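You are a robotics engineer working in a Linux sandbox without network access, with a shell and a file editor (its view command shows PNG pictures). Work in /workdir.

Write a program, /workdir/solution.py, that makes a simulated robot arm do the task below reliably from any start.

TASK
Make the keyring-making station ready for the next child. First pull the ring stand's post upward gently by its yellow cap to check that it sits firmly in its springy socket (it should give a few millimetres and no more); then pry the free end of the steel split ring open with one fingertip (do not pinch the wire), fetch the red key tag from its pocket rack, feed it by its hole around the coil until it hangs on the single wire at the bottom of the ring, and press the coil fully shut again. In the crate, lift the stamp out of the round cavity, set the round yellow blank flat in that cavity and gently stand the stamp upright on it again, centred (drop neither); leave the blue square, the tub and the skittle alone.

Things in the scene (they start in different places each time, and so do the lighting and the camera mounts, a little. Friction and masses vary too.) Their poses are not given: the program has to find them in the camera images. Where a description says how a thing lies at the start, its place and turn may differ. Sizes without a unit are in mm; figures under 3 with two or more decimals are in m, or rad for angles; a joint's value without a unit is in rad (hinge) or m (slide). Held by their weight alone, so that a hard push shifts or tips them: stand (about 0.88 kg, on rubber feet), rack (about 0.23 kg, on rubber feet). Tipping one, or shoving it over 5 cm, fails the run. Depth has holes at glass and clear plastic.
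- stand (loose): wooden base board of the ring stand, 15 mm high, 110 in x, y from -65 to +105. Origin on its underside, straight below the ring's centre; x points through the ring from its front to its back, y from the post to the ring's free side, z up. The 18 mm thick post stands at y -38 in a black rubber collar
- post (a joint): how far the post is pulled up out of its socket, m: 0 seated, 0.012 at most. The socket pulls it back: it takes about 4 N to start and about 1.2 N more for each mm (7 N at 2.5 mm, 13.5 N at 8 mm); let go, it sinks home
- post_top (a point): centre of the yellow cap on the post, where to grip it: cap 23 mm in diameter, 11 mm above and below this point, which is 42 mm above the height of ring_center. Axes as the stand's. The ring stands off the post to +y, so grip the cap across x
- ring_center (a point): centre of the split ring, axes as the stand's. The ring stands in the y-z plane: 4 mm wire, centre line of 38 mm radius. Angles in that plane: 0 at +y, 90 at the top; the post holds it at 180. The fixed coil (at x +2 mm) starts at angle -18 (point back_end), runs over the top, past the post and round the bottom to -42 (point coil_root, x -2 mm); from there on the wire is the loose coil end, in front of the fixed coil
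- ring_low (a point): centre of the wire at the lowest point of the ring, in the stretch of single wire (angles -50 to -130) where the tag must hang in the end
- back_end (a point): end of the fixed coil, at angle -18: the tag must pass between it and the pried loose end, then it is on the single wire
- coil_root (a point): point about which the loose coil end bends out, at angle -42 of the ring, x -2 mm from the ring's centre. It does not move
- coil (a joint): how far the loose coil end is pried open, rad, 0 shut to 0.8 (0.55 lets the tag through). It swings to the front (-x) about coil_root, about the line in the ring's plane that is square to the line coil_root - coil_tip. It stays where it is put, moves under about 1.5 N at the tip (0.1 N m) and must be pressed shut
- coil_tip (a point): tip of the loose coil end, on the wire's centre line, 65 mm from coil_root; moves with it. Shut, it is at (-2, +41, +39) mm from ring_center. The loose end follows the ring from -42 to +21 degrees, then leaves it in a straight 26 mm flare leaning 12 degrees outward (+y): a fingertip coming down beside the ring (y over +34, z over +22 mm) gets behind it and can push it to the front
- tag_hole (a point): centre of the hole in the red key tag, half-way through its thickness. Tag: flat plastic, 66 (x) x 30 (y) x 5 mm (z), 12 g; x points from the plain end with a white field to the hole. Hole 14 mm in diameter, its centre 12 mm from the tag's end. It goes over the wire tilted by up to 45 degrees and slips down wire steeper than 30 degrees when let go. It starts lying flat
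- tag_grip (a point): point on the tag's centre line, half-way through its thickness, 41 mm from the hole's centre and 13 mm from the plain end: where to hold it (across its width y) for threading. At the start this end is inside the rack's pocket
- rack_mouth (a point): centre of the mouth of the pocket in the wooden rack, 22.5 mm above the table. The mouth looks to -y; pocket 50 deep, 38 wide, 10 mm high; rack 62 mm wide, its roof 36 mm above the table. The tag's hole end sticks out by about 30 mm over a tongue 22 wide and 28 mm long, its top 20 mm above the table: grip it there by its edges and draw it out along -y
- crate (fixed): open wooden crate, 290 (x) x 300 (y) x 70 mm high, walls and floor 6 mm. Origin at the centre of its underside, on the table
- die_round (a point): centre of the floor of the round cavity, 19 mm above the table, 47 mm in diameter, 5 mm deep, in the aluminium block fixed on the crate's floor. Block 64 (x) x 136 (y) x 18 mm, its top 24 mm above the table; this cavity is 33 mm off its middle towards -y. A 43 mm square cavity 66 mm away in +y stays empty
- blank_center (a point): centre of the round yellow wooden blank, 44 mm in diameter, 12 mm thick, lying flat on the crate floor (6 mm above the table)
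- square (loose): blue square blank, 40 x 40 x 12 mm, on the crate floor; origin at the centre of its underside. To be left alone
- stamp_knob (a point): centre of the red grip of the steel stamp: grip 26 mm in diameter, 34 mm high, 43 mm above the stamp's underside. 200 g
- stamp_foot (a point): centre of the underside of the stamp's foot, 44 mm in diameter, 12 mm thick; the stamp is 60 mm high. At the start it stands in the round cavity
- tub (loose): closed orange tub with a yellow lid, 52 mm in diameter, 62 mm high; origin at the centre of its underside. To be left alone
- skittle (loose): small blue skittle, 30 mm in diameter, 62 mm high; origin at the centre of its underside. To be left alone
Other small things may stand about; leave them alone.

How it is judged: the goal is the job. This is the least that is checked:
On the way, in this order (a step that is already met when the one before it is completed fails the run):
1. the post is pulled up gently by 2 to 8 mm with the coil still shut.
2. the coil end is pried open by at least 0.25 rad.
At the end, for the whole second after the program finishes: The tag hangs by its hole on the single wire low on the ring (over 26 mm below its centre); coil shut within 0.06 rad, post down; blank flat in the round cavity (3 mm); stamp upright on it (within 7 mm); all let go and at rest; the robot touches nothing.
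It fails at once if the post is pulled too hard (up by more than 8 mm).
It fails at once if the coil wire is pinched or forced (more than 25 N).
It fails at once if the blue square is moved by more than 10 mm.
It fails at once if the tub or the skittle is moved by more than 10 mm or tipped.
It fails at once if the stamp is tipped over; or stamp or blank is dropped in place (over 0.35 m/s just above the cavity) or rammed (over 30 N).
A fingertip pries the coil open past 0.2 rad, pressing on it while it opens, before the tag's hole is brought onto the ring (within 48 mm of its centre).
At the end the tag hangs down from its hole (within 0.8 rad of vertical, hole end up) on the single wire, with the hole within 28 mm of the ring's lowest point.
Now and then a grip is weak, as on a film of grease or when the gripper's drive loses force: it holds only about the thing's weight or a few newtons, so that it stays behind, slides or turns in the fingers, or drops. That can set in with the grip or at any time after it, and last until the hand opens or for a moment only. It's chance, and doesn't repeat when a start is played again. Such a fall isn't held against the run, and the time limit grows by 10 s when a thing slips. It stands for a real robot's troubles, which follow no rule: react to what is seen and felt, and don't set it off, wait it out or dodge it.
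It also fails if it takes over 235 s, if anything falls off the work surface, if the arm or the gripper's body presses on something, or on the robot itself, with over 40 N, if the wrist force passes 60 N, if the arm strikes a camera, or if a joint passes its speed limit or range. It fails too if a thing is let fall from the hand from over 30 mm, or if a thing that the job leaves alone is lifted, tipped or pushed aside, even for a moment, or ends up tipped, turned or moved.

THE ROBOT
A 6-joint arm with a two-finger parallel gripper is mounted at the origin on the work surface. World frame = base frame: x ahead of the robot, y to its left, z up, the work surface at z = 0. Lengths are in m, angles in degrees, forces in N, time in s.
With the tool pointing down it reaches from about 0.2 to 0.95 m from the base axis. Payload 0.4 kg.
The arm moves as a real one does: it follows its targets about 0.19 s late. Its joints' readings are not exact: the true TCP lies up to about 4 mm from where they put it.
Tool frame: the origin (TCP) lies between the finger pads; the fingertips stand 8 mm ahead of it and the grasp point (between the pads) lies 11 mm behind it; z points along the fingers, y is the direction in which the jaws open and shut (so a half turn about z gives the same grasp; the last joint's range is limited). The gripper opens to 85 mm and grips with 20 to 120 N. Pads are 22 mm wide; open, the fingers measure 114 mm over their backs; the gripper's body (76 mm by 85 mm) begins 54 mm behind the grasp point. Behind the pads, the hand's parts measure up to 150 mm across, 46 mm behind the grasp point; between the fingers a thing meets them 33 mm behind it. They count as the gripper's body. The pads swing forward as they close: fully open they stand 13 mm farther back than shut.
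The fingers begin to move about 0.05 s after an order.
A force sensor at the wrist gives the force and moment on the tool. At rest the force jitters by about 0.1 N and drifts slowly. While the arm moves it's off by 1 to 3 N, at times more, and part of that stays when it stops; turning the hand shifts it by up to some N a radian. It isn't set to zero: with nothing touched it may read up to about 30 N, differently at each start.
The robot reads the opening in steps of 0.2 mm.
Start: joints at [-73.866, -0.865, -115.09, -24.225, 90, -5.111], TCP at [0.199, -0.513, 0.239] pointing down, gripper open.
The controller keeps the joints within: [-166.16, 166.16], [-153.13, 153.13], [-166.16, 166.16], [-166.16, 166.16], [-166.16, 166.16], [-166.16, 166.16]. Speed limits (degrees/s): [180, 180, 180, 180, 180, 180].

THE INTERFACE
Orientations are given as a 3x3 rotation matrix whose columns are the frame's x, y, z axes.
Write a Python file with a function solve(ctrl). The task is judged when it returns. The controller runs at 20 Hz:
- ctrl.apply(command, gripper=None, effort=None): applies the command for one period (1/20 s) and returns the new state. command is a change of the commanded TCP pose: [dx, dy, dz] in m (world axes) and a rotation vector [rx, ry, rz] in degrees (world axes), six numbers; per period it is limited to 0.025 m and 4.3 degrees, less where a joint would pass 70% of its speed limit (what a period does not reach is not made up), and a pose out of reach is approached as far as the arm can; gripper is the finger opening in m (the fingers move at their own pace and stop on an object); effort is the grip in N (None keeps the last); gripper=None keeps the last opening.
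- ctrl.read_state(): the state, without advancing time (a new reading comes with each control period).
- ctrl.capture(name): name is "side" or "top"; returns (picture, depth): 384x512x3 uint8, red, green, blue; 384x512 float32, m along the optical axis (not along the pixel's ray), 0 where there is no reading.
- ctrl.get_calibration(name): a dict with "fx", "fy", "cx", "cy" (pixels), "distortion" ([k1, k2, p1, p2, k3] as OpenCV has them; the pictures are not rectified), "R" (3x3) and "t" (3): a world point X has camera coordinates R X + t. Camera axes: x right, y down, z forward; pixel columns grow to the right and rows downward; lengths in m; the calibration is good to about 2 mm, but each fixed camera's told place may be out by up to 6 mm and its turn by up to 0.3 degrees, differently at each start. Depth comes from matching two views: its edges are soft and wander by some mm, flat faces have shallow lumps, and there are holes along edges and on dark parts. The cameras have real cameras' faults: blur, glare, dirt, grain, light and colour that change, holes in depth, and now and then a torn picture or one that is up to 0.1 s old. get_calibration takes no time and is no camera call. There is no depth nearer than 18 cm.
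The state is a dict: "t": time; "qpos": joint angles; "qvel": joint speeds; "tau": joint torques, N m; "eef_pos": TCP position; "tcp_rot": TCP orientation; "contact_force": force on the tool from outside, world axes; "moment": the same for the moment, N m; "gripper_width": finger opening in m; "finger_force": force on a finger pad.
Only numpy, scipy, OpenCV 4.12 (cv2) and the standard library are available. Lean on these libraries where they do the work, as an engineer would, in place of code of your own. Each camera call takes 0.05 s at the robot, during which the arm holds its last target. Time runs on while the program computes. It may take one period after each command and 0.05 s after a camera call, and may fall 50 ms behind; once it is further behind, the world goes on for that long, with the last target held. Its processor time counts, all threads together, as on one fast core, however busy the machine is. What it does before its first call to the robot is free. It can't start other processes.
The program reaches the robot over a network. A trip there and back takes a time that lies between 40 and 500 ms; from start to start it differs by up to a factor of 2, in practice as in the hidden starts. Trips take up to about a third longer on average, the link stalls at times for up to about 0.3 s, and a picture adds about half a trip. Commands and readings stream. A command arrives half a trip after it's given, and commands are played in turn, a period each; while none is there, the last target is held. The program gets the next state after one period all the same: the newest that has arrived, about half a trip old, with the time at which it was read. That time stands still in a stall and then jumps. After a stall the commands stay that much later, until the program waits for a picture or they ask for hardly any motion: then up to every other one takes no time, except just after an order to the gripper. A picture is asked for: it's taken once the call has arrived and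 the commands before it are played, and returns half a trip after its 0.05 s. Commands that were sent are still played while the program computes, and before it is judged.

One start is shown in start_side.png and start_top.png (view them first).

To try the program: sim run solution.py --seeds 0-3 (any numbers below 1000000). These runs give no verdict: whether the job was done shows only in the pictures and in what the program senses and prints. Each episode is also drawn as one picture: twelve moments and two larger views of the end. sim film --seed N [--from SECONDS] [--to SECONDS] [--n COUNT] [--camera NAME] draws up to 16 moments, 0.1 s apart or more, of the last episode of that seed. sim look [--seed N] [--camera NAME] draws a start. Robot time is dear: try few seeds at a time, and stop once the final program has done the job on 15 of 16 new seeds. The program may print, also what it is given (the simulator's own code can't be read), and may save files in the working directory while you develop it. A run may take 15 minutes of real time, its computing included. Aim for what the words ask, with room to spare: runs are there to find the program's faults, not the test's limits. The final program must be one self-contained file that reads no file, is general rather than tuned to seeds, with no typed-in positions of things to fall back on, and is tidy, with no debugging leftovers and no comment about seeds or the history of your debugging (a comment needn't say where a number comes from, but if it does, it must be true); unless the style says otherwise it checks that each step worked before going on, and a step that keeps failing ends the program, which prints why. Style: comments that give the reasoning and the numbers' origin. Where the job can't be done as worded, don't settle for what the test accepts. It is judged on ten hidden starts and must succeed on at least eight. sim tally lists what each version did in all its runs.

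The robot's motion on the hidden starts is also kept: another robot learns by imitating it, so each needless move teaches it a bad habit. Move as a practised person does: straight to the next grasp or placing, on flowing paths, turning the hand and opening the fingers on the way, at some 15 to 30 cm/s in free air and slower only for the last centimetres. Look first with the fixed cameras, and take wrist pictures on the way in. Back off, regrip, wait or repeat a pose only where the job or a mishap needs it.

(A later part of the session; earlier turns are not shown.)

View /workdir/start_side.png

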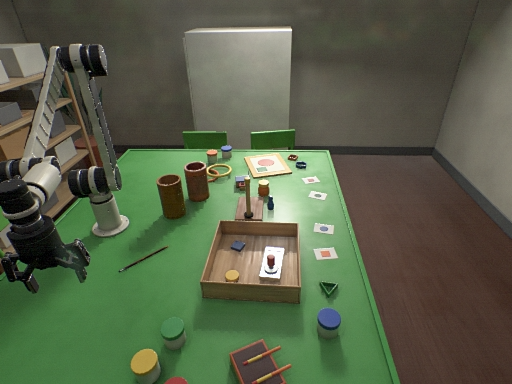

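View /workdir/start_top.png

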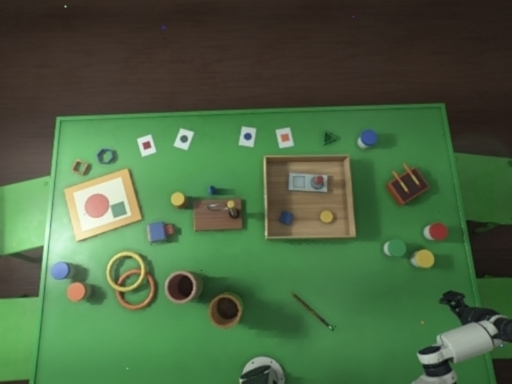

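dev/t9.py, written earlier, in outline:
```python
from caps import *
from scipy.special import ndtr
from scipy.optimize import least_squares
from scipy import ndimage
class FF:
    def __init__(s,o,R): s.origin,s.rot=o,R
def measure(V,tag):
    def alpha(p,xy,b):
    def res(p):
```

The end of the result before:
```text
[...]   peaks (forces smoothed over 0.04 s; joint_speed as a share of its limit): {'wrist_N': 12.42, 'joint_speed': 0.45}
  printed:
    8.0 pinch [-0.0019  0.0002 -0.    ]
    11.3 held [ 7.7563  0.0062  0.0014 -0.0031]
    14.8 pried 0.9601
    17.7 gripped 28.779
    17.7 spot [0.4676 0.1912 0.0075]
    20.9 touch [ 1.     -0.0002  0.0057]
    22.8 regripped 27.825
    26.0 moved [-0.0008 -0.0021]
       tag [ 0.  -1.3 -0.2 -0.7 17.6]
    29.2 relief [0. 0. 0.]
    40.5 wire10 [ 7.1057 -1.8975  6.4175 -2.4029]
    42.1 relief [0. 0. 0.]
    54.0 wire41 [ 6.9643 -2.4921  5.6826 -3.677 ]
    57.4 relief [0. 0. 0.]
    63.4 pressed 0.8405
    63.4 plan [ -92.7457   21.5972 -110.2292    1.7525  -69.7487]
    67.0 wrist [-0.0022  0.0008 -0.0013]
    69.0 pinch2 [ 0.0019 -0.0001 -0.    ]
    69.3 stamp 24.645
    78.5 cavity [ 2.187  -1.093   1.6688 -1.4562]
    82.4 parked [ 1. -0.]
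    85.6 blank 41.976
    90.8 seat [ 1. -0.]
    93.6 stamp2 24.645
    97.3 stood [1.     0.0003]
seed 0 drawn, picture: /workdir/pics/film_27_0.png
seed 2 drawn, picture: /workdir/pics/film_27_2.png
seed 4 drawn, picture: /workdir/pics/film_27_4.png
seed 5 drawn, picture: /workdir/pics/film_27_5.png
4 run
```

```bash
cd /workdir/dev; cat > t11.py <<'E'
from t9 import *
cols=[]
for n in sys.argv[1:]:
    D=get(n);G,view=setup(D);V0=view((0,'top'));N={k:(i,v) for k,i,v in D['N']};col=[]
    for V,th in((V0,0),(view((N['front'][0],'top')),.71)):
        st=S.find_stand(V);a=np.radians(np.linspace(-18,270,60));b=np.linspace(0,6.3,30)
        O=[st.at(S.wire_line(th)),st.at(np.c_[2+0*a,38*np.cos(a),38*np.sin(a)]),st.at(np.c_[11.5*np.cos(b),11.5*np.sin(b)-38,53+0*b]),st.at(np.array([[-55,-65],[55,-65],[55,105],[-55,105],[-55,-65]])@np.eye(2,3)+[0,0,-119])]
        u,w=V.camera.project(st.at(-15,10,-60))[0].astype(int);W=np.s_[w-28:w+28,u-32:u+32];z=V.z[W]/100
        zi=cv2.applyColorMap(np.clip(np.nan_to_num(z)*255,0,255).astype(np.uint8),cv2.COLORMAP_TURBO)[...,::-1].copy();zi[np.isnan(z)]=255
        ims=[cv2.resize(np.ascontiguousarray(x).astype(np.uint8),None,fx=7,fy=7,interpolation=k) for x,k in((V.rgb[W],2),(zi,0))]
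        for im in ims:
            for o in O:
                for p in ((V.camera.project(o)-[u-32,w-28]+.5)*7).astype(np.int32)[::2 if len(o)>5 else 1]: cv2.circle(im,p,1,(255,0,255),-1)
            cv2.polylines(im,[((V.camera.project(O[3])-[u-32,w-28]+.5)*7).astype(np.int32)],False,(255,0,255),1)
        col+=ims
    cols.append(np.vstack(col))
save('c',np.hstack(cols))
E
python3 -W ignore t11.py p0 p2 p4 p5
```

View /workdir/pics/c.png

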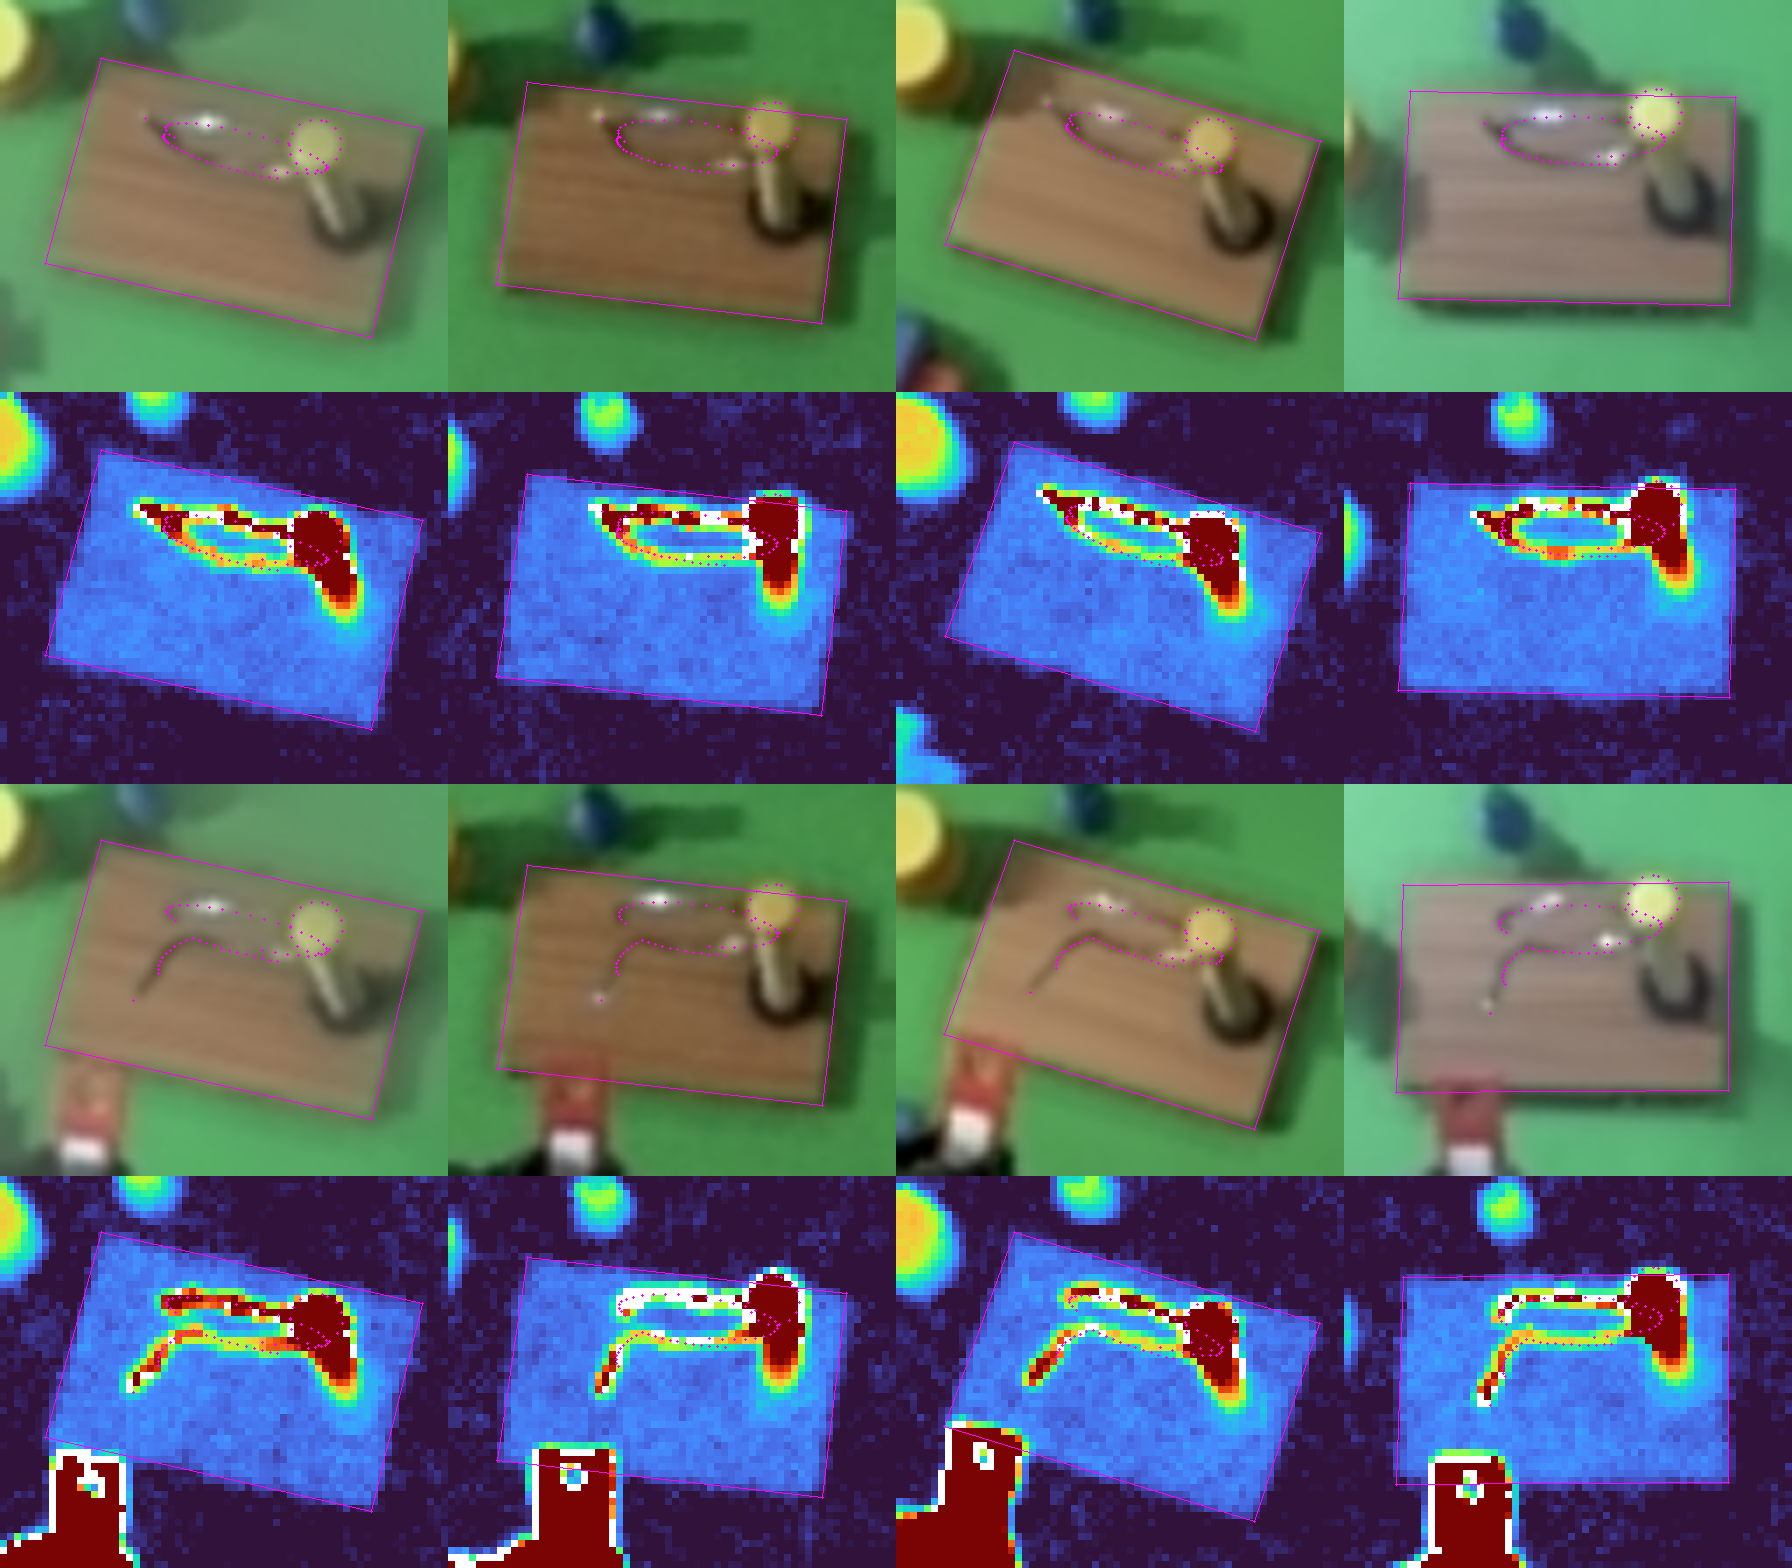

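```bash
cd /workdir/dev; python3 -W ignore - <<'E'
from t9 import *
for n in('p0','p2','p3','p4','p5'):
    D=get(n);G,view=setup(D);st=S.find_stand(view((0,'top')));o=[]
    for k in list(G)[2:]:
        try: s=S.find_stand(view(k));o.append(np.r_[st.local(s.at(0,38,0))[:2]-[0,38],np.degrees(s.yaw-st.yaw)])
        except Exception as e: o.append('-')
    print(n,*o)
P=[]
for n in('p0','p2','p4','p5'):
    D=get(n);g=D['g'];N={}
    for k,i,v in D['N']:N[k]=i
    i=N['wire41'];Z=S.rot_z([v for k,_,v in D['N'] if k=='_pry'][0]['stand'][2]);F=g('contact_force')[i:i+240]@Z
    P.append((n,np.c_[ndimage.uniform_filter1d(F-F[:5].mean(0),3,axis=0),np.minimum(g('finger_force')[i:i+240],2)*2]));print([(k,(j-i)/20) for k,j in N.items() if 0<j-i<240 and k[0]!='_'])
plot('p',np.arange(240)/20,P,H=300)
E
```

View /workdir/pics/p.png

```text
p0 [ 1.6 -3.3 -0.1] [ 2.  -2.7  0.4] [ 0.6 -2.3  0.5] [ 1.  -3.   0.8]
p2 [ 1.1 -3.7  0.2] [ 2.1 -2.9  0.1] [ 1.9 -4.1 -0.2] [ 1.8 -3.8  0.2]
p3 [-0.6  0.5  0.4] [-0.3  0.1  0.6] [ 0.3 -0.  -0.2] [ 0.5  0.9 -0.6] [ 0.5 -0.2  0.2]
p4 [ 1.4 -2.9 -0.1] [ 0.6 -3.2  0.8] [ 1.2 -3.8 -0.3] [ 0.9 -3.1  0.3]
p5 [ 0.3 -5.2  1.5] [ 0.2 -4.9  1.3] [ 0.7 -4.7  0.9] [ 1.2 -4.6  0.4]
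[('relief', 3.4), ('threaded', 3.75), ('released', 4.8), ('pressed', 9.25), ('plan', 9.25)]
[('relief', 3.4), ('threaded', 4.0), ('released', 5.05), ('pressed', 9.4), ('plan', 9.4)]
[('relief', 3.4), ('threaded', 3.7), ('released', 4.7), ('pressed', 9.2), ('plan', 9.2)]
[('relief', 3.4), ('threaded', 3.7), ('released', 4.75), ('pressed', 9.1), ('plan', 9.1)]
```

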